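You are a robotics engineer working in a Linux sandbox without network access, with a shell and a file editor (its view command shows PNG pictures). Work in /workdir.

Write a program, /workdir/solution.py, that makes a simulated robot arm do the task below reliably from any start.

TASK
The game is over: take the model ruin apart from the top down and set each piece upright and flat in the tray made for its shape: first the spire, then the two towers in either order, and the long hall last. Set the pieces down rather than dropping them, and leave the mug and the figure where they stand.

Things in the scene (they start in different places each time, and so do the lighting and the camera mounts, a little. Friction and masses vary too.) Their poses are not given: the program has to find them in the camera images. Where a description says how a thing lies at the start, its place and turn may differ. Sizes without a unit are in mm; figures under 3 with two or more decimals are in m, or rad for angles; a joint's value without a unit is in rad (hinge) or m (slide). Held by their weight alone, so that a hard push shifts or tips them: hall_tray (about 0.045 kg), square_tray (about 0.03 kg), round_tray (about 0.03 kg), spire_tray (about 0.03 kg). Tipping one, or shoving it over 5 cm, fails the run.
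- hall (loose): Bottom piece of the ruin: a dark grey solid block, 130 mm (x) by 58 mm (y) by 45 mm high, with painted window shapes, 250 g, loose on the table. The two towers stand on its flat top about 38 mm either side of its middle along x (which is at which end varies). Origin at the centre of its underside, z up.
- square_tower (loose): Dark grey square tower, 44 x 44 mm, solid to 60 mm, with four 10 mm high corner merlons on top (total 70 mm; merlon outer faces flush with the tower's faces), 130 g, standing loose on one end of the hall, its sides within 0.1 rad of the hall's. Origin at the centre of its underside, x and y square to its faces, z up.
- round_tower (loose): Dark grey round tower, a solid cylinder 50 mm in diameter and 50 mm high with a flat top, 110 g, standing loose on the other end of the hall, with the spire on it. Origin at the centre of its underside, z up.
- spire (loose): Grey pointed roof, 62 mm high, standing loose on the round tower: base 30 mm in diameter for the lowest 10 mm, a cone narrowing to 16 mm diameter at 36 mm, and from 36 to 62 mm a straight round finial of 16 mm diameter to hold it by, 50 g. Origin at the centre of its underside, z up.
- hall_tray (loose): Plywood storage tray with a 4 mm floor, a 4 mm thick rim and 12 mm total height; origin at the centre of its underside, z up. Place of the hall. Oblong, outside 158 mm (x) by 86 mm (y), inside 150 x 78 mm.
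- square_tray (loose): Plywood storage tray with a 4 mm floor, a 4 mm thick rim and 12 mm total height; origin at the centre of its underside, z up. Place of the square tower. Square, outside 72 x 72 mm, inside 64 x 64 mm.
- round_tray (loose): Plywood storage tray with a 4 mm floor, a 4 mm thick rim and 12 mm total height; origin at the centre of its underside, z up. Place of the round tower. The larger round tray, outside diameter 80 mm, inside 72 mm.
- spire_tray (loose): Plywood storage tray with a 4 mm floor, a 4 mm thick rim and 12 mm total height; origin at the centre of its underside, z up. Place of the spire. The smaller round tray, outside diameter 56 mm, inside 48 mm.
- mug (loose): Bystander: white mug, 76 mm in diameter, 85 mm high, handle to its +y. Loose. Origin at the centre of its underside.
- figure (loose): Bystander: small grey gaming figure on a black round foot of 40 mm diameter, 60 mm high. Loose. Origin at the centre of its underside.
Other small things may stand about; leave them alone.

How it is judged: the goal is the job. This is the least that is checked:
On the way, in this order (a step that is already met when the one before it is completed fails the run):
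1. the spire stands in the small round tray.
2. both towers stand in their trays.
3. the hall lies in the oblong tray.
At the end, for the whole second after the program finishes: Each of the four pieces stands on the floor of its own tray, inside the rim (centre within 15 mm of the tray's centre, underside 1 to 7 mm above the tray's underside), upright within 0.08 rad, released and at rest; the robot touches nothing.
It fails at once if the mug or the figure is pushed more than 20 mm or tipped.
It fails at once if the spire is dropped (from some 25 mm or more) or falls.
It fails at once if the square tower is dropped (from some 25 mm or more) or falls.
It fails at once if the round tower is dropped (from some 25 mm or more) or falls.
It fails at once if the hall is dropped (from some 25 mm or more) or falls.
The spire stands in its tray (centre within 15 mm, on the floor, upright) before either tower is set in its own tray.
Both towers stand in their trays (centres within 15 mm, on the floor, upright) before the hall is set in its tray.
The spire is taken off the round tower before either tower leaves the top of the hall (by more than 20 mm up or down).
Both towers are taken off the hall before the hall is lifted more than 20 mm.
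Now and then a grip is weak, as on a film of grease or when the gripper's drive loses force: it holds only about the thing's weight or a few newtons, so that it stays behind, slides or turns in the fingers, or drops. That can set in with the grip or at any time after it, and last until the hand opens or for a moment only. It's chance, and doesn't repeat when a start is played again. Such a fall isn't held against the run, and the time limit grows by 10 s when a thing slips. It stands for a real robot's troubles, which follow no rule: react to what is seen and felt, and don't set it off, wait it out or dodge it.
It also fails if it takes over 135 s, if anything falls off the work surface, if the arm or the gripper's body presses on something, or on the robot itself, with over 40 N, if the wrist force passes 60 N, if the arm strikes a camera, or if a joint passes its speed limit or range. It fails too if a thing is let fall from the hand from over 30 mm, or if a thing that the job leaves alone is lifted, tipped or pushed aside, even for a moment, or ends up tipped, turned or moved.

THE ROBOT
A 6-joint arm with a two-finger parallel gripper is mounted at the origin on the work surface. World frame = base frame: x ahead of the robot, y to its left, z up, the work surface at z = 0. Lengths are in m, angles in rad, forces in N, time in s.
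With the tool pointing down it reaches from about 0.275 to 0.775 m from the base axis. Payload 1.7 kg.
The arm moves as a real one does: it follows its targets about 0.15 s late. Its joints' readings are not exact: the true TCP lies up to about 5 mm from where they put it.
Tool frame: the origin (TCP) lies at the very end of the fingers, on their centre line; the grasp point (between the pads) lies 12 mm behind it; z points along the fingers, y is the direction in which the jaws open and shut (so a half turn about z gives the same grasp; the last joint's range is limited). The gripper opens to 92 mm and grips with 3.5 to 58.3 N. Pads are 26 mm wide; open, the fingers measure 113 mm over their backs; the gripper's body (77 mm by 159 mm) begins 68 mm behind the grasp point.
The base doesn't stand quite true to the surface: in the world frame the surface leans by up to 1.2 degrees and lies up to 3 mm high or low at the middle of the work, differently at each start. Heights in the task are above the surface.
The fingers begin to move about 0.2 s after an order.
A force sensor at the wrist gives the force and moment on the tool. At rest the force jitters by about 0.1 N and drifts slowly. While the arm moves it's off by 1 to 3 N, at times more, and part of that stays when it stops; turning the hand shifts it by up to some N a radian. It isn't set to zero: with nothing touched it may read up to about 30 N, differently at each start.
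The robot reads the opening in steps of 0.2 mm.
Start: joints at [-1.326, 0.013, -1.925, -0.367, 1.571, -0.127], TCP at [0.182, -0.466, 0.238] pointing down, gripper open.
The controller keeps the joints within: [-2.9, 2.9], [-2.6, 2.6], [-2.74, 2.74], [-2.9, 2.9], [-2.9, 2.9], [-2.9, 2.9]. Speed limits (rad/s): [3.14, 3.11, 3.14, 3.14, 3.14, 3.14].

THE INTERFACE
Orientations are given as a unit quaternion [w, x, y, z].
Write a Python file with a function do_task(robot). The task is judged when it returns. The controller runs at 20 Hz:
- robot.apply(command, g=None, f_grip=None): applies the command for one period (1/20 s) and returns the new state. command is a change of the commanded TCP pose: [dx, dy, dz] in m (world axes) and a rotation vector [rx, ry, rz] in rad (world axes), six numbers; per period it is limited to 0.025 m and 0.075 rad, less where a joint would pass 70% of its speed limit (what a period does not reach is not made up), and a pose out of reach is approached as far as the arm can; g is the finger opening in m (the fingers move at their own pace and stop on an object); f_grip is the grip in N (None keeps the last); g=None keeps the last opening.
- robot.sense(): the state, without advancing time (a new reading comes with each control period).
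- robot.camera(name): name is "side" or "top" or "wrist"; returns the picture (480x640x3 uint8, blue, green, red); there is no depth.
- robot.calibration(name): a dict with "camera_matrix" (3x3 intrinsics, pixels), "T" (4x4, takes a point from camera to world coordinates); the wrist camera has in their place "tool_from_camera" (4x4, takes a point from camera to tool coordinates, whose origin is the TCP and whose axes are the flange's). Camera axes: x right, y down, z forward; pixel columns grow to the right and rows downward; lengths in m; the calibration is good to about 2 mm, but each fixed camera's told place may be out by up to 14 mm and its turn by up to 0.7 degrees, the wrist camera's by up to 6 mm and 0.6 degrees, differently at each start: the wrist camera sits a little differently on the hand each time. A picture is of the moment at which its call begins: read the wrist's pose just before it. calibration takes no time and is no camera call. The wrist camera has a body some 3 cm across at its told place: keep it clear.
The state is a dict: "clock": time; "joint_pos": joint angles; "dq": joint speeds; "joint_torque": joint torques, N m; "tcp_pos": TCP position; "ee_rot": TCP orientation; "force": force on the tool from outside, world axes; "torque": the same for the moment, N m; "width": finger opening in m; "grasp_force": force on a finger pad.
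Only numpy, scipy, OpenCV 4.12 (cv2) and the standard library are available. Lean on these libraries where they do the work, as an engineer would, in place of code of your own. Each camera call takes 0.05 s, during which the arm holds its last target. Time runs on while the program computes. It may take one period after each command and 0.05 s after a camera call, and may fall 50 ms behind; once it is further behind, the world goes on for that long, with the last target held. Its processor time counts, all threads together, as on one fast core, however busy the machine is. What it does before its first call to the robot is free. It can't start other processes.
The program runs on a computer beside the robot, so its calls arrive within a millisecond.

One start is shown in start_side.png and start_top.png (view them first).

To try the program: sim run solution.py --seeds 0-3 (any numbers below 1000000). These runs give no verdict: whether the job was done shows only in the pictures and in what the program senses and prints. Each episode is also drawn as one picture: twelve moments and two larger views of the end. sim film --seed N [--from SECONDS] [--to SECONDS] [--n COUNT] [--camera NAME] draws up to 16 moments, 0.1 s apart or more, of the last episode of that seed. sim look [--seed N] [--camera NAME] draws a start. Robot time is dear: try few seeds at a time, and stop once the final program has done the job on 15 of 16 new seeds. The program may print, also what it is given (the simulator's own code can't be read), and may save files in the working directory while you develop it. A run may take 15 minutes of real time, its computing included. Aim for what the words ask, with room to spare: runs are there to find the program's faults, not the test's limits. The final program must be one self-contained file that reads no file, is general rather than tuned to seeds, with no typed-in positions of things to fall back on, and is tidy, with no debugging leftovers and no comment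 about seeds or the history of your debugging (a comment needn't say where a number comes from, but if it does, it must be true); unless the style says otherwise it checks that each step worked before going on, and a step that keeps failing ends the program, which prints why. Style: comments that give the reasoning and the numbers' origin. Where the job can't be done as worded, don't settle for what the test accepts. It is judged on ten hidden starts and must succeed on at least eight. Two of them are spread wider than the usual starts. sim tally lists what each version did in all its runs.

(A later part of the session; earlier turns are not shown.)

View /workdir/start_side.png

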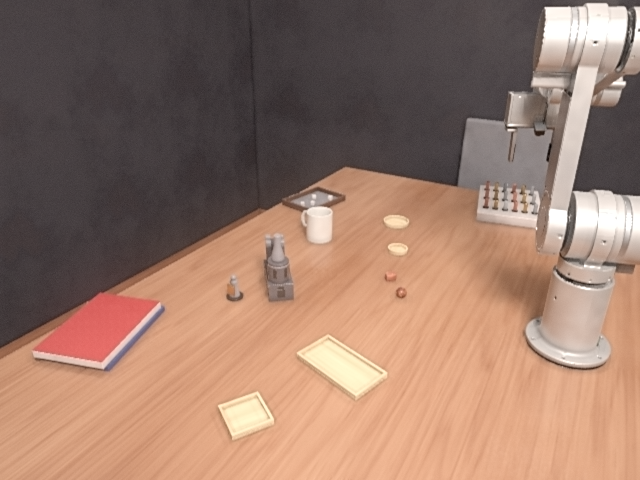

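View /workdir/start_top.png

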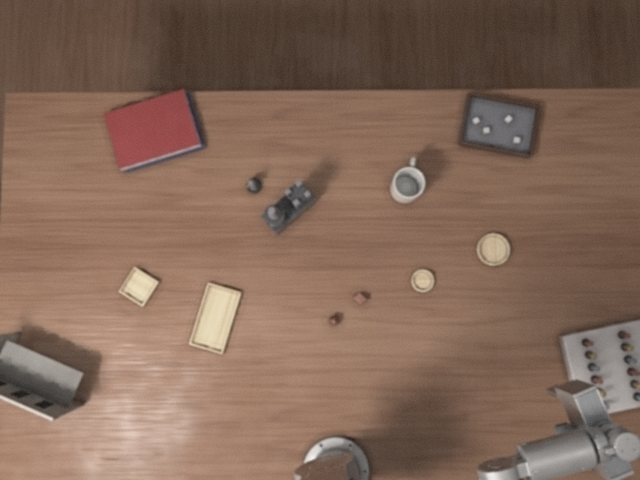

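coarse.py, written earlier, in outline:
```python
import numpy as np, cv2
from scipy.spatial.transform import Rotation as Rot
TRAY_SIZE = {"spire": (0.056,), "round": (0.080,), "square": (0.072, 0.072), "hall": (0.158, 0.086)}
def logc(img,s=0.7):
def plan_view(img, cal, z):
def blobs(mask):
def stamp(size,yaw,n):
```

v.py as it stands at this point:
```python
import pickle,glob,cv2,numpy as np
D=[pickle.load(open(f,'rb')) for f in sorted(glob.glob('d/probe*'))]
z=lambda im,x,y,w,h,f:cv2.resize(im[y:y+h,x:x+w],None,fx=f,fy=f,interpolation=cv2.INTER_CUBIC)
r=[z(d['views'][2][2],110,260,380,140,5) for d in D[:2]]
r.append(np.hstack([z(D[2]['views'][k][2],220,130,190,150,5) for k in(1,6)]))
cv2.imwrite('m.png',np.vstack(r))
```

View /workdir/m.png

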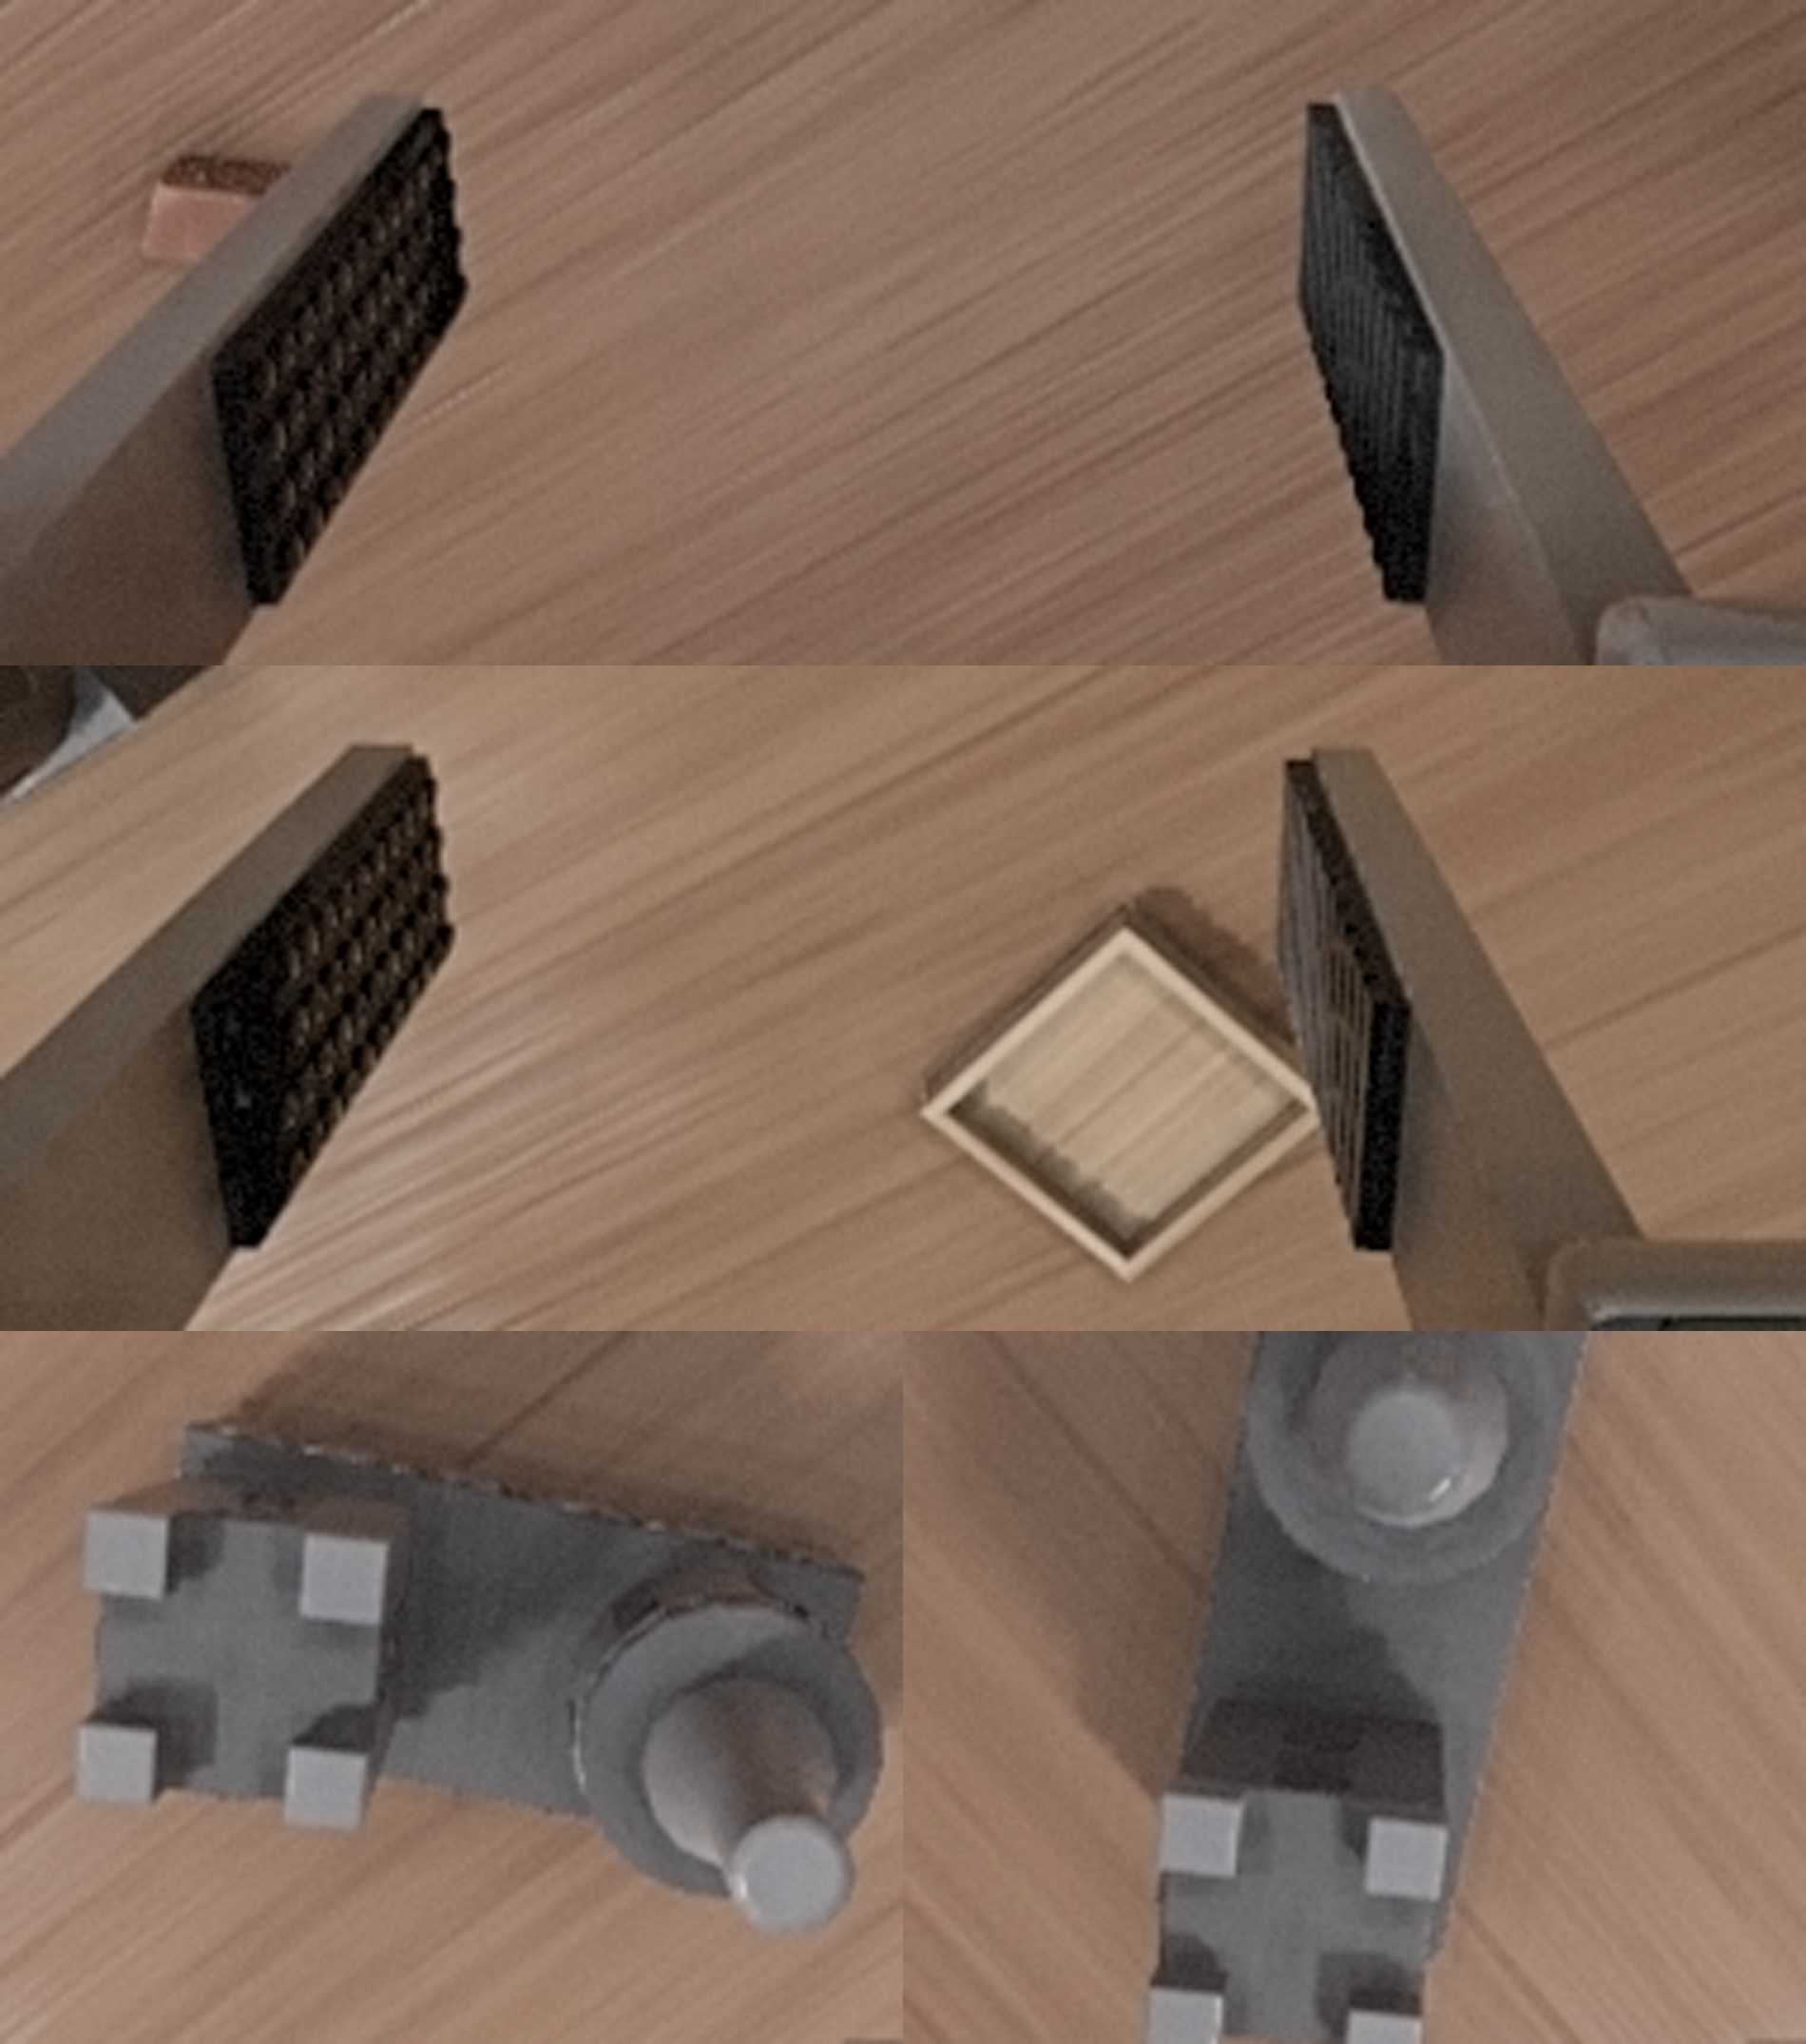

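```bash
cd /workdir; mkdir -p src; cat > src/a_geom.py <<'E'
from dataclasses import dataclass, replace
from itertools import product

import cv2
import numpy as np
from scipy.ndimage import uniform_filter1d
from scipy.optimize import least_squares, linear_sum_assignment
from scipy.spatial import ConvexHull
from scipy.spatial.transform import Rotation

cv2.setNumThreads(1)  # all threads' time is charged, so more of them gain nothing
UP = np.array([0.0, 0.0, 1.0])


class Failure(Exception):
    """A step that cannot be made to work; the text says why."""


# ---------------------------------------------------------------- poses (4x4 matrices)

def pose(position=(0, 0, 0), rotvec=(0, 0, 0)):
    T = np.eye(4)
    T[:3, :3] = Rotation.from_rotvec(rotvec).as_matrix()
    T[:3, 3] = position
    return T


def inv(T):
    return np.linalg.inv(T)


def transform(T, points):
    return np.asarray(points) @ T[:3, :3].T + T[:3, 3]


def nudged(T, shift=(0, 0, 0), rotvec=(0, 0, 0), pivot=None):
    """T turned about a pivot (its own origin by default) and shifted, in the outer frame."""
    pivot = T[:3, 3] if pivot is None else pivot
    return pose(pivot + shift, rotvec) @ pose(-pivot) @ T


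def turn_between(A, B):
    return Rotation.from_matrix(B[:3, :3] @ A[:3, :3].T).as_rotvec()


def yaw_of(T):
    return np.arctan2(T[1, 0], T[0, 0])


def azimuth(p):
    return np.arctan2(p[1], p[0])


def heading(yaw):
    return np.array([np.cos(yaw), np.sin(yaw), 0.0])


def wrap(angle, period=2 * np.pi):
    return (angle + period / 2) % period - period / 2


def tilt_of(T):
    return np.arccos(np.clip(T[2, 2], -1, 1))


def pointing_down(position, yaw):
    return pose(position, yaw * UP) @ pose(rotvec=(np.pi, 0, 0))


# ---------------------------------------------------------------- shapes

SPACING = 0.003  # between edge samples: 3 to 6 pixels in the wrist picture


def line(a, b):
    """Samples along a straight edge, as rows of point and tangent."""
    length = np.linalg.norm(np.subtract(b, a))
    n = max(int(length / SPACING), 1)
    points = a + np.outer((np.arange(n) + 0.5) / n, np.subtract(b, a))
    return np.hstack([points, np.tile(np.subtract(b, a) / length, (n, 1))])


def circle(radius, z):
    """Samples along a circle, anticlockwise seen from above."""
    a = np.linspace(0, 2 * np.pi, int(2 * np.pi * radius / SPACING) + 4, endpoint=False)
    c, s = np.cos(a), np.sin(a)
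    return np.column_stack([radius * c, radius * s, z + 0 * a, -s, c, 0 * a])


def outline(size, z):
    """Samples round a disc (diameter,) or a rectangle (x, y), anticlockwise from above."""
    if len(size) == 1:
        return circle(size[0] / 2, z)
    corners = np.array([(1, 1, 1), (-1, 1, 1), (-1, -1, 1), (1, -1, 1)]) * (size[0] / 2, size[1] / 2, z)
    return np.vstack([line(corners[i - 1], corners[i]) for i in range(4)])


class Box:
    def __init__(self, xs, ys, zs):
        self.corners = np.array(list(product(xs, ys, zs)))
        self.planes = np.unique(ConvexHull(self.corners).equations.round(7), axis=0)
        self.creases = np.vstack([line(self.corners[i], self.corners[i | bit])
                                  for i in range(8) for bit in (1, 2, 4) if not i & bit])

    def limbs(self, eye):
        return []


class Cone:
    """A frustum or cylinder about the z axis."""

    def __init__(self, radii, zs):
        self.radii, self.zs = radii, zs
        self.creases = np.vstack([circle(r, z) for r, z in zip(radii, zs)])
        self.corners = np.array([r * heading(a) + z * UP for r, z in zip(radii, zs)
                                 for a in np.arange(16) * np.pi / 8])
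        self.planes = np.unique(ConvexHull(self.corners).equations.round(6), axis=0)

    def limbs(self, eye):
        """The two straight lines along which the curved side turns away from the eye."""
        (r0, r1), (z0, z1) = self.radii, self.zs
        cosine = (r0 + (r1 - r0) * (eye[2] - z0) / (z1 - z0)) / max(np.hypot(*eye[:2]), 1e-6)
        if abs(cosine) >= 1:
            return []
        sides = [heading(azimuth(eye) + s * np.arccos(cosine)) for s in (1, -1)]
        return [line(r0 * d + z0 * UP, r1 * d + z1 * UP) for d in sides]


class Shape:
    """A union of convex parts, with the edges that a camera can hope to see.

    Edges given outright are 'signed': they have the brighter side on their left, seen from
    above. Otherwise they are the parts' creases, less those that touch another part.
    """

    def __init__(self, parts, edges=None):
        self.parts, self.signed = parts, edges is not None
        self.corners = np.vstack([part.corners for part in parts])
        if edges is None:
            edges = np.vstack([self._free_creases(part) for part in parts])
        self.edges = edges

    def _free_creases(self, part):
        free = np.ones(len(part.creases), bool)
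        for other in self.parts:
            if other is not part:
                free &= (part.creases[:, :3] @ other.planes[:, :3].T + other.planes[:, 3]).max(1) > 5e-4
        return part.creases[free]


def tray_shape(size):
    """The top of the rim is a bright band 4 mm wide; it hides nothing of note."""
    inner = outline([s - 0.008 for s in size], RIM) * (1, 1, 1, -1, -1, -1)
    half = np.array([-0.5, 0.5])
    floor = Cone([size[0] / 2] * 2, (0, FLOOR)) if len(size) == 1 else Box(half * size[0], half * size[1], (0, FLOOR))
    return Shape([floor], np.vstack([outline(size, RIM), inner]))


@dataclass
class Body:
    shape: Shape
    T: np.ndarray


FLOOR, RIM = 0.004, 0.012
TRAY_SIZES = {"spire": (0.056,), "square": (0.072, 0.072), "round": (0.080,), "hall": (0.158, 0.086)}
TRAY_SHAPES = {name: tray_shape(size) for name, size in TRAY_SIZES.items()}

# Sizes from the task; the merlons' 12 mm width is measured in wrist pictures.
MERLON_SPANS = ((-0.022, -0.010), (0.010, 0.022))
SHAPES = {
    "spire": Shape([Cone((0.015, 0.015), (0, 0.010)), Cone((0.015, 0.008), (0.010, 0.036)),
                    Cone((0.008, 0.008), (0.036, 0.062))]),
    "square": Shape([Box((-0.022, 0.022), (-0.022, 0.022), (0, 0.060))]
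                    + [Box(xs, ys, (0.060, 0.070)) for xs, ys in product(MERLON_SPANS, repeat=2)]),
    "round": Shape([Cone((0.025, 0.025), (0, 0.050))]),
    "hall": Shape([Box((-0.065, 0.065), (-0.029, 0.029), (0, 0.045))]),
}
E
cat > src/b_fit.py <<'E'


# ---------------------------------------------------------------- fitting shapes to a picture

class View:
    """A picture and the camera that took it. `blinds` are bodies that hide part of it."""

    def __init__(self, image, K, camera, blinds=()):
        self.image, self.K, self.camera, self.blinds = image, K, camera, list(blinds)
        self.world_to_camera = inv(camera)
        # Brightness and two colour differences. Colour is weighted up: outlines of things have
        # it, while shadows and wood grain have little.
        mix = np.array([[1 / 3, 1 / 3, 1 / 3], [-1, 0, 1], [0, 1.5, -1.5]], np.float32)
        self.channels = cv2.transform(cv2.GaussianBlur(image.astype(np.float32), (0, 0), 0.7),
                                      mix / np.float32(np.median(image[::8, ::8])))

    def project(self, points):
        p = transform(self.world_to_camera, points) @ self.K.T
        return p[..., :2] / np.maximum(p[..., 2:], 1e-3)

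    def on_plane(self, pixels, z):
        """Where the rays through some pixels meet a level plane."""
        rays = np.insert(np.asarray(pixels, float), 2, 1, axis=-1) @ (self.camera[:3, :3] @ inv(self.K)).T
        return self.camera[:3, 3] + rays * (z - self.camera[2, 3]) / rays[..., 2:]

    def hidden(self, points, bodies):
        """Which points' sight lines run through a body (clipping against its convex parts)."""
        hit = np.zeros(len(points), bool)
        for body in bodies:
            local = inv(body.T)
            start, eye = transform(local, points), transform(local, self.camera[:3, 3])
            for part in body.shape.parts:
                # Shrunk by 0.3 mm so that a part does not hide its own near edges.
                depth = start @ part.planes[:, :3].T + part.planes[:, 3] + 3e-4
                rate = (eye - start) @ part.planes[:, :3].T + 1e-12
                crossing = -depth / rate
                hit |= (np.where(rate < 0, crossing, 0).max(1).clip(0)
                        < np.where(rate > 0, crossing, 1).min(1).clip(None, 1))
        return hit

    def visible_edges(self, bodies, others=()):
        """The bodies' edge samples in sight: points, pixels and unit normals in the picture."""
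        points, tangents = [], []
        for body in bodies:
            eye = transform(inv(body.T), self.camera[:3, 3])
            limbs = [] if body.shape.signed else [e for part in body.shape.parts for e in part.limbs(eye)]
            edges = np.vstack([body.shape.edges, *limbs])
            points.append(transform(body.T, edges[:, :3]))
            tangents.append(edges[:, 3:] @ body.T[:3, :3].T)
        points, tangents = np.vstack(points), np.vstack(tangents)
        pixels = self.project(points)
        along = self.project(points + SPACING * tangents) - pixels
        length = np.linalg.norm(along, axis=1)
        # An edge seen end-on has no usable direction.
        keep = (length > 0.6) & np.all((pixels > 6) & (pixels < np.array(self.image.shape[1::-1]) - 6), axis=1)
        keep[keep] = ~self.hidden(points[keep], [*bodies, *others, *self.blinds])
        return points[keep], pixels[keep], (along[:, ::-1] * (1, -1))[keep] / length[keep, None]

    @staticmethod
    def strength(slope, signed):
        """How much of an edge a slope of the three channels is, from 0 to 1. It saturates, so
        that a hard shadow counts for little more than a faint true edge."""
        s = np.maximum(slope[..., 0], 0) if signed else np.sqrt(np.einsum("...i,...i", slope, slope))
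        return s / (s + 0.05)

    def edge_offsets(self, pixels, normals, reach, signed):
        """For each sample, how far along its normal the best edge lies, and its strength."""
        steps = np.arange(-reach - 1.5, reach + 1.6, 0.5)
        across = pixels[:, None] + steps[:, None] * normals[:, None]
        tangents = normals[:, None, ::-1] * (1, -1)
        profile = sum(cv2.remap(self.channels, (across + t * tangents).astype(np.float32), None,
                                cv2.INTER_LINEAR, borderMode=cv2.BORDER_REPLICATE) for t in (-1, 0, 1)) / 3
        s, steps = self.strength(profile[:, 2:] - profile[:, :-2], signed), steps[1:-1]
        left, mid, right = s[:, :-2], s[:, 1:-1], s[:, 2:]
        peaks = mid * ((mid >= left) & (mid > right))
        at = np.arange(len(s)), np.argmax(peaks * np.exp(-0.5 * (steps[1:-1] / reach) ** 2), axis=1)
        # The top of the parabola through the peak and its neighbours.
        fraction = 0.5 * (right[at] - left[at]) / np.maximum(2 * mid[at] - left[at] - right[at], 1e-6)
        return steps[1:-1][at[1]] + 0.5 * fraction.clip(-1, 1), peaks[at]

    def slide(self, bodies, reach, others=()):
        """Shift the bodies level, by up to `reach` pixels, to where their edges match best.
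        Returns the mean edge strength there."""
        points, pixels, normals = self.visible_edges(bodies, others)
        if len(points) < 12:
            return 0.0
        low = pixels.min(0).astype(int) - reach - 1
        size = pixels.max(0).astype(int) + reach + 3 - low
        patch = cv2.warpAffine(self.channels, np.float32([[1, 0, -low[0]], [0, 1, -low[1]]]), tuple(size),
                               flags=cv2.INTER_NEAREST, borderMode=cv2.BORDER_REPLICATE)
        dx, dy = (cv2.Sobel(patch, -1, *d, scale=1 / 8) for d in ((1, 0), (0, 1)))
        signed = bodies[0].shape.signed
        sectors = np.round(np.arctan2(normals[:, 1], normals[:, 0]) / (np.pi / 6)).astype(int) % (12 if signed else 6)
        total = np.zeros((2 * reach + 1,) * 2, np.float32)
        for k in np.unique(sectors):
            slope = cv2.addWeighted(dx, np.cos(k * np.pi / 6), dy, np.sin(k * np.pi / 6), 0)
            response = cv2.dilate(self.strength(slope, signed), np.ones((3, 3)))  # a pixel's slack
            for u, v in np.round(pixels[sectors == k] - low - reach).astype(int):
                total += response[v:v + 2 * reach + 1, u:u + 2 * reach + 1]
        _, best, _, at = cv2.minMaxLoc(total)
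        middle = points.mean(0)
        shift = self.on_plane(self.project(middle) + np.array(at) - reach, middle[2]) - middle
        for body in bodies:
            body.T = nudged(body.T, shift)
        return best / len(points)


def fit(views, bodies, sigma, others=(), reaches=(4, 3, 2), pivot=None):
    """Move the bodies as one until their edges lie on the pictures' edges.

    sigma is how far they are expected to move: shifts along and turns about the outer frame's
    axes, 0 for a freedom that is held. Returns the share of edge samples that found an edge.
    """
    sigma = np.array(sigma, float)
    free, moved, support = sigma > 0, np.zeros(6), 0.0
    for reach in reaches:
        centre = bodies[0].T[:3, 3] if pivot is None else pivot
        rows, offsets, weights = [], [], []
        for view in views:
            points, pixels, normals = view.visible_edges(bodies, others)
            if len(points):
                offset, strength = view.edge_offsets(pixels, normals, reach, bodies[0].shape.signed)
                slope = np.column_stack([np.sum((view.project(points + 1e-5 * axis) - pixels) * normals, 1)
                                         for axis in np.eye(3)]) / 1e-5
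                rows.append(np.hstack([slope, np.cross(points - centre, slope)]))
                offsets.append(offset)
                weights.append(strength)
        if sum(map(len, rows)) < 12:
            return 0.0
        J, offsets, weights = np.vstack(rows), np.hstack(offsets), np.hstack(weights)
        # Unknowns in units of sigma. Cauchy loss discounts samples that took a wrong edge; the
        # prior rows are scaled to be left alone by it.
        A = J[:, free] * sigma[free]
        prior = moved[free] / sigma[free]

        def loss(z):
            rho = np.array([np.log1p(z), 1 / (1 + z), np.zeros_like(z)])
            rho[:, :len(weights)] *= weights ** 2
            rho[0, len(weights):], rho[1, len(weights):] = z[len(weights):], 1
            return rho

        stacked, wanted = np.vstack([A, np.eye(len(prior))]), np.r_[offsets, -prior]
        x = least_squares(lambda x: stacked @ x - wanted, np.zeros(len(prior)), lambda x: stacked.copy(),
                          loss=loss, f_scale=reach / 3, max_nfev=12).x
        step = np.zeros(6)
        step[free] = x * sigma[free]
        moved += step
        for body in bodies:
            body.T = nudged(body.T, step[:3], step[3:], centre)
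        support = np.mean((abs(A @ x - offsets) < 1.0) & (weights > 0.25))
    return support
E
cat > t_pad.py <<'E'
exec(open('src/a_geom.py').read()+open('src/b_fit.py').read())
import pickle,glob
np.set_printoptions(precision=2,suppress=True,linewidth=200)
D=[pickle.load(open(f,'rb')) for f in sorted(glob.glob('d/probe*'))]
# hand-picked pad corners (zoom picture px -> image px)
z=lambda u,v,r:np.array([110+(u*1900/1806+.5)/5-.5,260+((v*1900/1806-700*r)+.5)/5-.5])
P=[[(441,110),(467,290),(277,602),(250,602),(212,365),(1309,104),(1336,104),(1443,352),(1425,602),(1387,599),(1299,297)],
   [(428,757),(453,937),(260,1247),(231,1247),(192,1010),(1285,761),(1312,761),(1410,1005),(1391,1249),(1356,1247),(1276,950)]]
K=D[0]['cal']['wrist']['camera_matrix'];M=D[0]['cal']['wrist']['tool_from_camera']
def res(x):
    hw,z0,z1,t,g=.013,x[0],x[1],x[2],.046+x[3]; hw=x[4]
    X=np.array([(hw,-g,z1),(-hw,-g,z1),(-hw,-g,z0),(-hw,-g-t,z0),(hw,-g-t,z0),(hw,g,z1),(hw,g+t,z1),(hw,g+t,z0),(-hw,g+t,z0),(-hw,g,z0),(-hw,g,z1)])
    r=[]
    for k in range(2):
        d=x[5+6*k:11+6*k]; p=transform(inv(nudged(M,d[:3],d[3:])),X)@K.T
        r+=list((p[:,:2]/p[:,2:]-[z(*q,k) for q in P[k]]).ravel())+list(d[:3]/.003*.3)+list(d[3:]/.005*.3)
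    return np.r_[r,x[3]/.0003]
s=least_squares(res,np.r_[-.04,0,.003,0,.013,np.zeros(12)],x_scale=.001);print(s.x*1000,s.fun)
E
python3 t_pad.py
```

```text
[-49.03  -0.96   2.56  -0.01  11.42   3.53  -2.08   0.65  -2.32  -4.8    2.84   4.09  -0.22  -0.65  -1.69 -11.64  -2.78] [ 0.9  -0.66  0.04  1.37  0.58  0.05 -0.25  0.07 -0.89 -0.8  -0.07  0.08 -0.7   0.07 -0.05  1.18 -0.46 -0.68  1.03 -0.03 -0.06 -0.61  0.35 -0.21  0.06 -0.14 -0.29  0.17  0.41  0.08 -0.3   1.75  0.27
 -0.38 -0.06 -0.39 -0.43 -0.61  0.21 -0.29 -0.46 -0.28 -0.04  1.04 -0.25 -0.3   0.69  0.1  -0.08 -0.57  0.41 -0.02 -0.06 -0.1  -0.7  -0.17 -0.04]
```

```bash
cd /workdir; cat > src/c_hand.py <<'E'


# ---------------------------------------------------------------- the hand, as its camera sees it

MAX_OPENING = 0.092
FINGER_THICKNESS = 0.0105  # (113 - 92) / 2
FINGER_LENGTH = 0.080      # from the TCP to the gripper's body: 12 + 68
FINGER = Shape([Box((-0.014, 0.014), (-0.006, 0.006), (-FINGER_LENGTH, 0.001))])  # a little oversize
GRIPPER_BODY = Shape([Box((-0.0385, 0.0385), (-0.0795, 0.0795), (-0.130, -FINGER_LENGTH))])


def hand_bodies(tool, width):
    y = (width + FINGER_THICKNESS) / 2
    return [Body(FINGER, tool @ pose((0, y, 0))), Body(FINGER, tool @ pose((0, -y, 0))), Body(GRIPPER_BODY, tool)]


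def pad_outlines(width):
    """The outline of the two black pad facings in the tool frame, bright side to the left.
    Their size (23 x 48 x 2.6 mm, ending 1 mm short of the tip) is measured in wrist pictures."""
    x, near, far, tip, root = 0.0115, width / 2, width / 2 + 0.0026, -0.001, -0.049
    left = np.array([(x, -far, tip), (x, -near, tip), (-x, -near, tip),
                     (-x, -near, root), (-x, -far, root), (x, -far, root)])
    shape = Shape([Box((-x, x), ys, (root, tip)) for ys in ((near, far), (-far, -near))],
                  np.vstack([line(ring[i - 1], ring[i]) for ring in (left, left[::-1] * (1, -1, 1))
                             for i in range(6)]))
    shape.parts = []  # the outline is in full view by construction
    return shape


def measure_mount(images, K, told_mount, width):
    """Where the wrist camera really sits, from where it sees the pads. What is left is its
    0.6 degree turn about the pads, which is under 2 mm at the table and less close up."""
    views = [View(image, K, told_mount) for image in images]
    pads = Body(pad_outlines(width), np.eye(4))
    max(views, key=lambda view: view.slide([replace(pads)], 22)).slide([pads], 22)
    support = fit(views, [pads], (0.005, 0.005, 0.005, 0, 0, 0.01), reaches=(6, 4, 3, 2, 2))
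    if support < 0.5:
        raise Failure("the wrist camera does not show the finger pads")
    return inv(pads.T) @ told_mount
E
cat > t_fit.py <<'E'
exec(''.join(open(f'src/{n}.py').read() for n in('a_geom','b_fit','c_hand')))
import pickle,glob,time
np.set_printoptions(precision=1,suppress=True,linewidth=200)
D=[pickle.load(open(f,'rb')) for f in sorted(glob.glob('d/probe*'))]
def draw(v,bodies,f=3,w=220,h=200):
    _,px,_=v.visible_edges(bodies); c=px.mean(0).astype(int)-(w//2,h//2)
    im=cv2.warpAffine(v.image,np.float32([[f,0,-c[0]*f],[0,f,-c[1]*f]]),(w*f,h*f),flags=cv2.INTER_CUBIC)
    for p in (px-c)*f: cv2.circle(im,np.round(p).astype(int),1,(0,255,0),-1)
    return im
def tool(s): return pose(s['tcp_pos'],Rotation.from_quat(s['ee_rot'],scalar_first=True).as_rotvec())
def ruin(T):
    return {n:Body(SHAPES[n],T@pose(p)) for n,p in dict(hall=(0,0,0),square=(-.038,0,.045),round=(.038,0,.045),spire=(.038,0,.095)).items()}
tiles=[]
for d in D:
    K=d['cal']['wrist']['camera_matrix'];M0=d['cal']['wrist']['tool_from_camera']
    for v in d['views'][:3]:
        M=measure_mount([v[2]],K,M0,.092);print((M-M0)[:3,3]*1e3,turn_between(M0,M)*1e3)
    t=time.time();M=measure_mount([v[2] for v in d['views'][:4]],K,M0,.092);print('mount',(M-M0)[:3,3]*1e3,time.time()-t)
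    for n,s,im in d['views'][1:-1]:
        t=time.time()
        T=tool(s); v=View(im,K,T@M,hand_bodies(T,s['width'])); _,xy,yaw=d['o'][n]
        if n!='ruin':
            c=[]
            for m in TRAY_SHAPES:
                b=Body(TRAY_SHAPES[m],pose([*xy,0],yaw*UP)); c.append((v.slide([b],40),m,b))
            sc,m,b=max(c); su=fit([v],[b],(.005,.005,.008,0,0,.1*(len(TRAY_SIZES[m])>1)),reaches=(4,3,2,2))
            print(n,m,np.array([x[0] for x in c])*100,'%.2f'%su,b.T[:3,3]*1e3,'%.2f'%(time.time()-t)); tiles.append(draw(v,[b],2))
        else:
            c=[]
            for a in (-.24,-.12,0,.12,.24):
              for fl in(0,np.pi):
                r=ruin(pose([*xy,0],(yaw+a+fl)*UP)); c.append((v.slide(list(r.values()),45),len(c),r))
            sc,_,r=max(c); B=list(r.values())
            for it in range(2):
                fit([v],B,(.005,.005,.006,0,0,.1))
                su=[]
                for k,b in r.items():
                    o=[x for x in B if x is not b]
                    if it==0 and k!='hall': v.slide([b],7,o)
                    su.append(fit([v],[b],(.004,.004,0,0,0,.1*(k in('hall','square'))),o))
            print('ruin',np.array([x[0] for x in c])*100,np.array(su)*100,'%.2f'%(time.time()-t));print('    ',*[b.T[:3,3]*1e3 for b in B],np.degrees([yaw_of(b.T) for b in B[:2]]));tiles.append(draw(v,B,2))
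cv2.imwrite('m.png',np.vstack([np.hstack(tiles[k:k+4]) for k in range(0,24,4)]))
E
python3 t_fit.py
```

View /workdir/m.png

```text
[ 3.2 -2.3  0.3] [-0.  -0.  -2.2]
[ 3.2 -2.2  0.3] [ 0.   0.  -1.8]
[ 3.2 -2.2  0.3] [-0.  -0.  -1.9]
mount [ 3.2 -2.2  0.4] 0.0790412425994873
square square [44.  82.8 50.  39.9] 1.00 [ 508.8 -478.8    5.1] 0.03
hall hall [33.1 51.9 41.2 78. ] 0.98 [ 434.6 -285.1    4. ] 0.04
ruin [48.8 55.6 48.2 57.7 48.5 64.5 48.  51.7 45.5 49.1] [89.8 88.5 76.9 90. ] 0.29
     [664.8  95.7  -4.8] [700.  104.5  40.2] [627.6  87.9  40.2] [626.3  89.9  90.2] [-167.1 -168.3]
spire spire [84.4 35.  38.7 26. ] 1.00 [468.6 246.8  -3.4] 0.03
round round [47.8 48.5 84.5 31.9] 1.00 [537.2 410.5  -1.6] 0.04
ruin [50.1 52.6 52.2 54.6 53.4 63.5 53.1 54.5 53.7 51.6] [67.7 85.9 77.1 93.3] 0.32
     [664.   95.8  -4.6] [701.  105.3  40.4] [629.   88.6  40.4] [627.6  91.2  90.4] [-167.7 -168.3]
ruin [49.  54.8 49.  56.6 48.3 64.5 47.2 50.5 45.7 48.9] [89.7 90.8 76.9 86.3] 0.28
     [664.7  95.7  -4.7] [700.  104.4  40.3] [627.6  88.   40.3] [626.1  89.7  90.3] [-167.1 -168.4]
ruin [49.5 50.5 48.2 54.1 51.8 65.9 49.3 53.3 47.1 51.4] [85.4 89.8 76.4 91. ] 0.33
     [664.7  95.2  -5. ] [700.5 103.2  40. ] [629.   87.3  40. ] [627.5  88.1  90. ] [-166.9 -168.1]
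[ 2.4 -0.1 -1.5] [ 0.  -0.  -4.3]
[ 2.5 -0.1 -1.5] [ 0.  -0.  -5.1]
[ 2.4 -0.  -1.5] [ 0.   0.  -3.6]
mount [ 2.5 -0.2 -1.5] 0.07440781593322754
square square [46.7 84.  55.7 43. ] 1.00 [ 402.4 -294.6    7.2] 0.04
spire spire [83.4 39.2 37.8 26.1] 1.00 [ 588.  -357.     4.3] 0.03
ruin [47.5 50.7 50.  54.8 52.  62.5 55.1 54.8 54.7 54. ] [82.9 84.2 70.5 58.3] 0.31
     [ 636.8 -105.8    4.3] [634.5 -64.2  49.3] [ 636.6 -144.1   49.3] [ 636.6 -142.7   99.3] [-89.1 -90.6]
hall hall [36.8 54.2 42.3 85.2] 1.00 [472.5 205.9  -2.2] 0.04
round round [49.9 49.9 82.7 30.9] 1.00 [587.5 400.2  -7.4] 0.04
ruin [46.5 45.1 50.4 52.2 53.7 64.1 51.  53.9 48.  48.6] [96.8 79.2 77.1 54.7] 0.30
     [ 635.6 -105.6    4.2] [633.8 -64.1  49.2] [ 634.8 -144.3   49.2] [ 636.5 -141.6   99.2] [-88.6 -90.4]
ruin [47.9 51.3 49.9 55.8 51.7 62.7 54.2 54.3 54.4 53.7] [82.8 82.7 73.8 61.7] 0.32
     [ 636.8 -106.     4.3] [634.6 -64.2  49.3] [ 636.4 -144.1   49.3] [ 636.6 -142.5   99.3] [-88.8 -90.4]
ruin [47.4 50.8 50.9 55.6 51.8 59.1 47.9 53.8 47.  48.5] [86.6 82.7 54.1 70.1] 0.31
     [ 637.4 -105.     5.4] [635.  -62.9  50.4] [ 637.  -140.3   50.4] [ 637.1 -142.4  100.4] [-89.4 -90.7]
[ 0.9 -4.8  4.9] [-0.  -0.  -6.4]
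[ 1.  -4.8  4.9] [-0.  -0.  -6.5]
[ 1.  -4.8  4.8] [-0.  -0.  -7.1]
mount [ 1.  -4.9  4.9] 0.07293081283569336
ruin [42.4 46.2 42.4 48.8 47.  55.5 47.3 51.9 46.5 46.1] [74.4 81.8 70.5 74.6] 0.30
     [ 466.5 -391.2    2.2] [ 498.1 -365.5   47.2] [ 436.  -415.8   47.2] [ 435.7 -415.6   97.2] [-140.4 -134.7]
square square [49.8 83.3 53.9 37.9] 1.00 [ 530.1 -191.4    3. ] 0.04
spire spire [82.5 32.2 35.3 23. ] 1.00 [625.6 -10.   -2.7] 0.03
hall hall [40.  50.2 44.3 78.9] 0.99 [503.3 140.3   4.5] 0.03
round round [48.4 48.9 82.6 26.5] 1.00 [576.1 381.3   3.7] 0.04
ruin [43.3 42.3 45.3 45.7 51.9 53.6 45.9 53.8 44.5 45.5] [96.7 89.2 80.4 37.8] 0.30
     [ 466.  -390.1   -0.1] [ 498.2 -364.5   44.9] [ 435.8 -415.2   44.9] [ 444.4 -413.    94.9] [-140.4 -135.1]
ruin [42.7 45.9 43.6 49.9 46.8 55.4 46.7 51.6 45.  47. ] [85.5 82.6 75.7 76.1] 0.32
     [ 466.4 -391.3    2. ] [ 498.1 -365.6   47. ] [ 435.9 -416.1   47. ] [ 435.7 -415.7   97. ] [-140.6 -134.8]
ruin [43.2 49.9 47.1 51.9 53.5 61.1 47.6 51.9 43.1 49.8] [88.3 89.7 85.5 81. ] 0.31
     [ 467.4 -390.5    1.7] [ 498.7 -364.9   46.7] [ 436.5 -415.6   46.7] [ 435.9 -415.6   96.7] [-140.4 -135.1]
```

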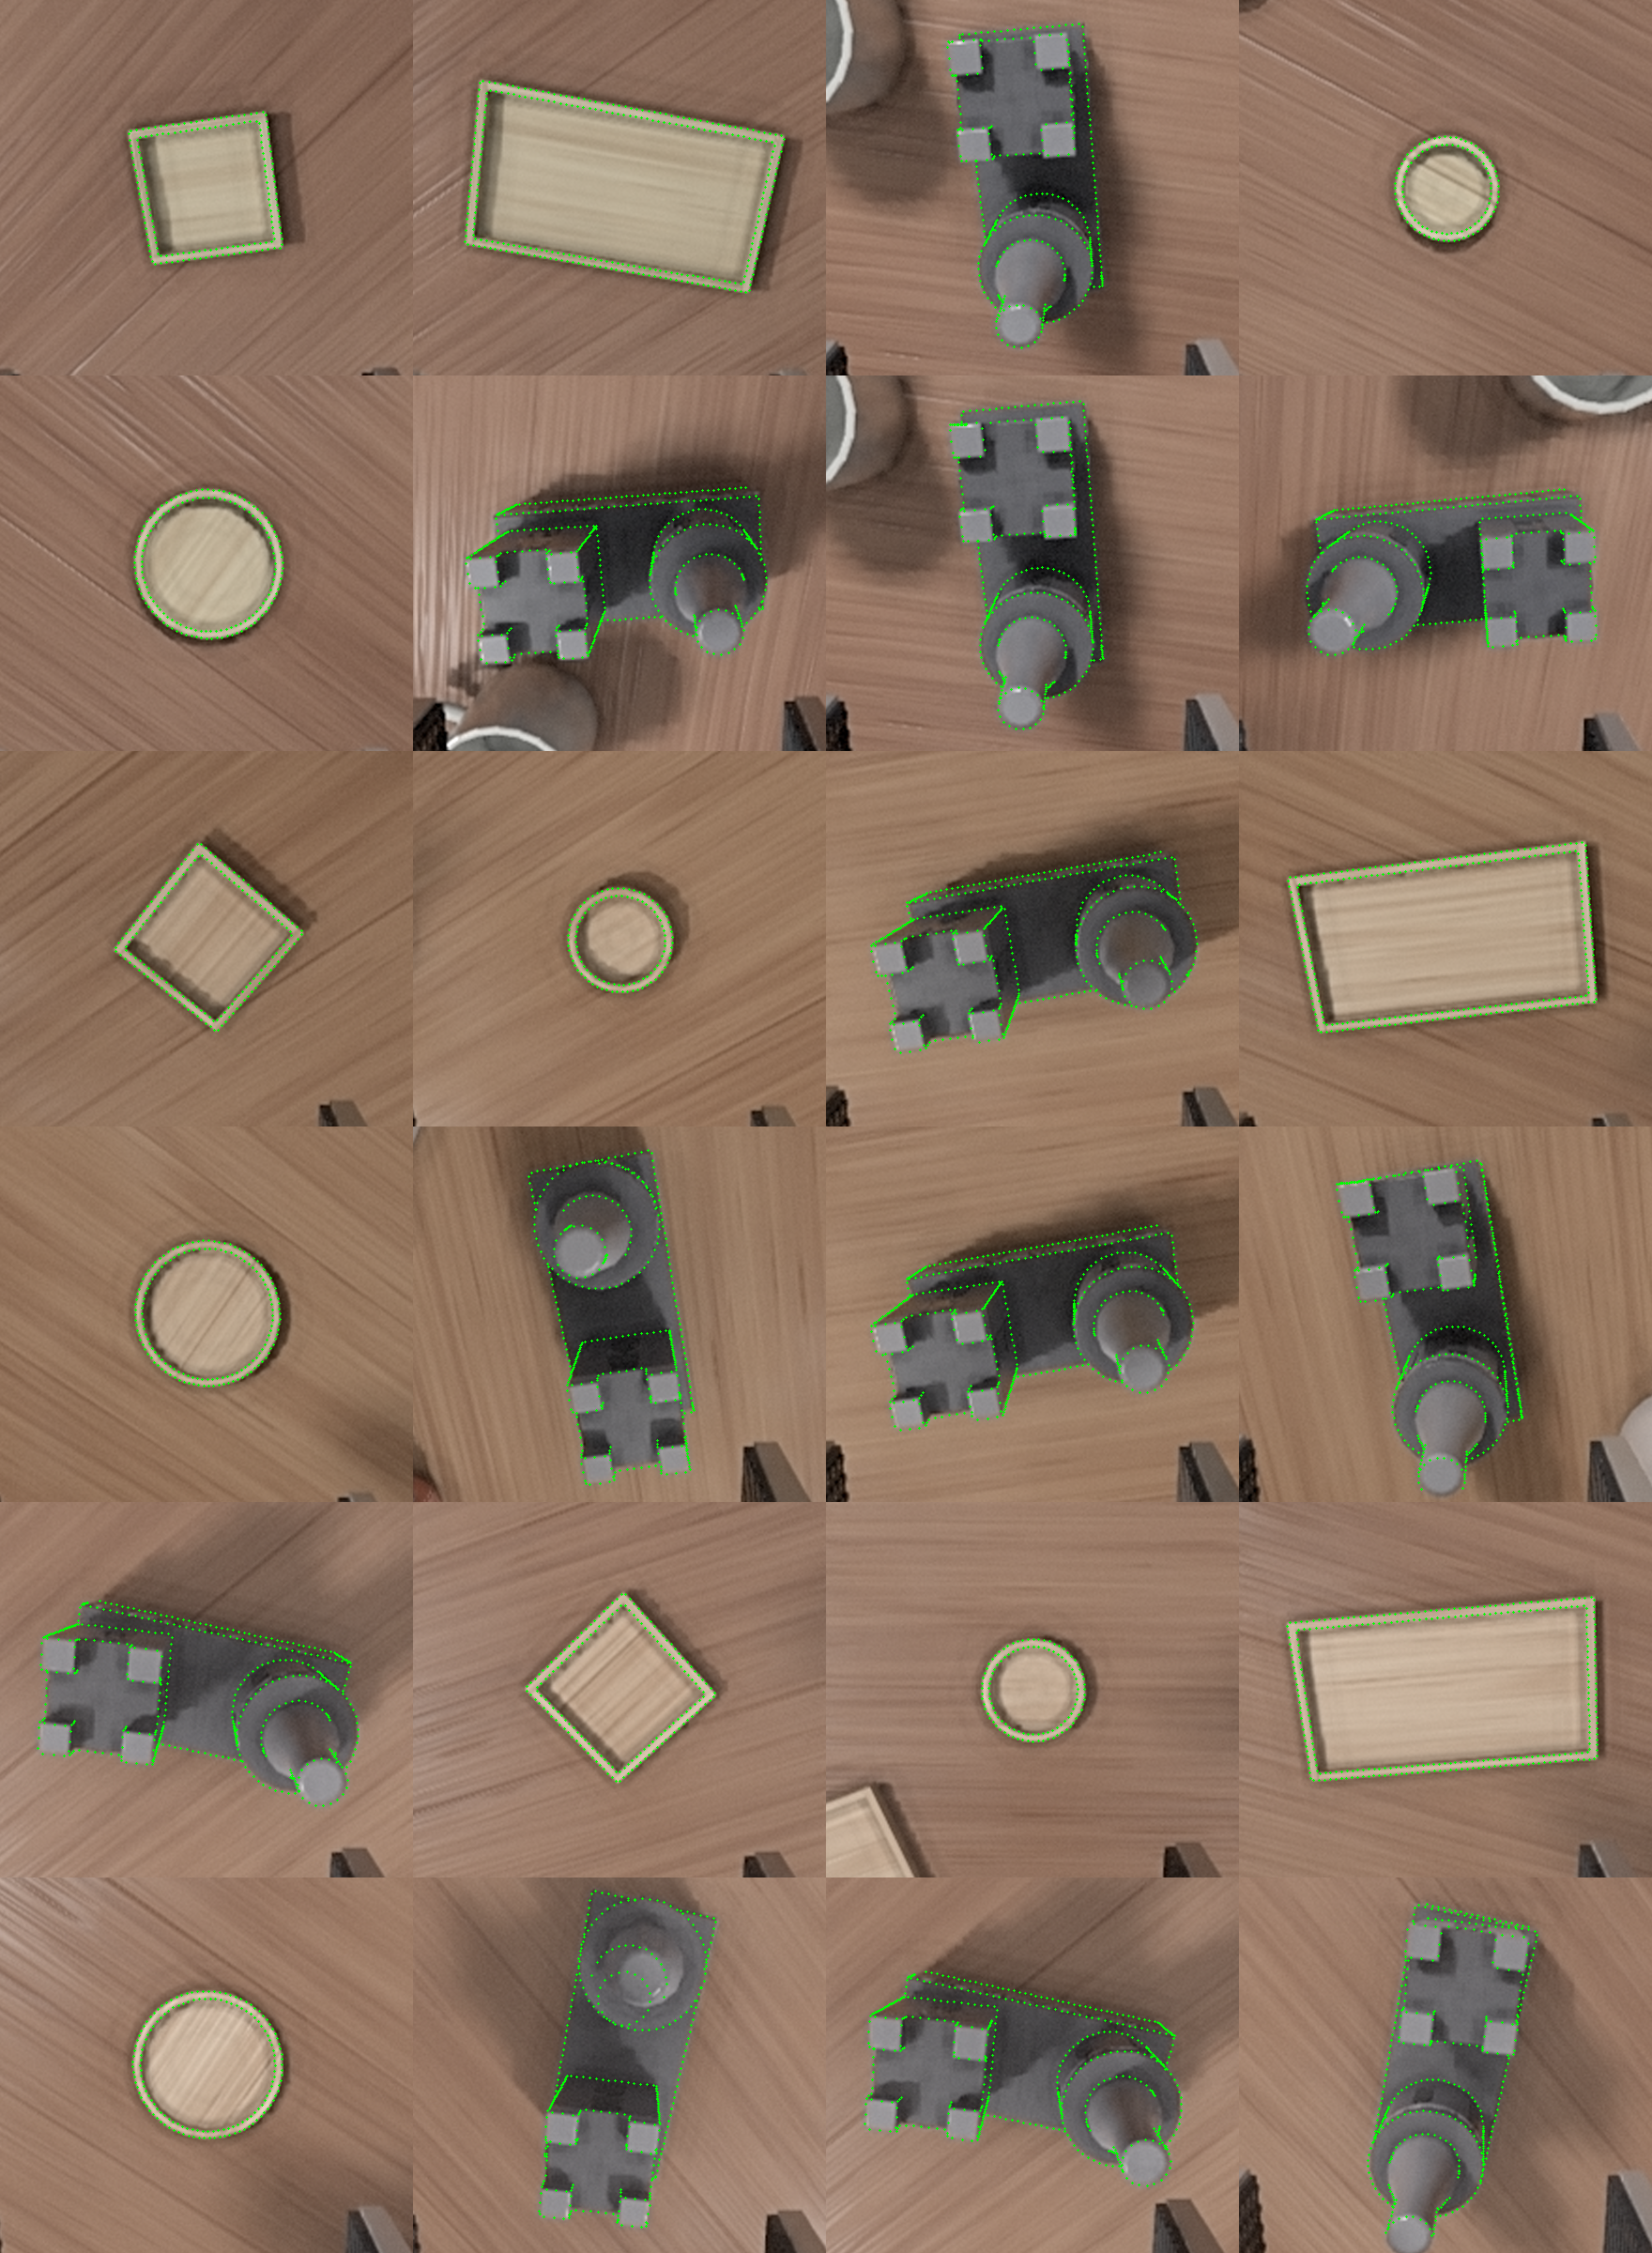

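```bash
cd /workdir; cat > v.py <<'E'
import pickle,glob,cv2,numpy as np
np.set_printoptions(precision=4,suppress=True,linewidth=200)
D=[pickle.load(open(f,'rb')) for f in sorted(glob.glob('d/probe*'))]
S=[s for d in D for _,_,s in d['log']]
q=np.array([s['joint_pos'] for s in S]);p=np.array([s['tcp_pos'] for s in S])
r=p[:,0]*np.cos(q[:,0])+p[:,1]*np.sin(q[:,0]);l=-p[:,0]*np.sin(q[:,0])+p[:,1]*np.cos(q[:,0]);print(l.mean(),l.std())
a,b=q[:,1],q[:,1]-q[:,2];c=b+q[:,3]-np.pi/2
w=p[:,2]+1j*r
A=np.c_[np.ones(len(a)),np.exp(1j*a),np.exp(1j*b),np.exp(1j*c)]
x=np.linalg.lstsq(A,w,rcond=None)[0];print(x,abs(A@x-w).max())
from coarse import *
T=[]
cal=D[0]['cal']['top']
for i in list(range(0,24))+[26,37,31,40,47,52]:
    im=plan_view(cv2.imread(f'tops/{i}.png'),cal,0)
    b,g,r=logc(im,1)
    def dev(c,k=400):
        u=np.clip(128+(c-np.median(c))*k,0,255).astype(np.uint8); return (u.astype(np.float32)-cv2.medianBlur(u,61))/k
    y=dev(g-b-.7*(r-g)); red=dev(r-g); lum=dev(g,80); sat=(r-b)/np.median(r-b)
    m=(abs(y)>.035)|(red>.08)|((sat<.6)&(lum<-.05))|(sat<.33)
    m=cv2.morphologyEx(m.astype(np.uint8),cv2.MORPH_OPEN,np.ones((2,2)))
    im[m>0]=im[m>0]//2+np.uint8([0,127,0]);T.append(cv2.resize(im,None,fx=.7,fy=.7,interpolation=cv2.INTER_AREA))
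cv2.imwrite('m.png',np.vstack([np.hstack(T[k:k+5]) for k in range(0,30,5)]))
E
python3 v.py
```

View /workdir/m.png

```text
0.06322634582430116 0.00014495572986041716
[ 0.2596+0.j      0.3156-0.j      0.3135-0.j     -0.224 +0.1993j] 1.1071311855023042e-07
```

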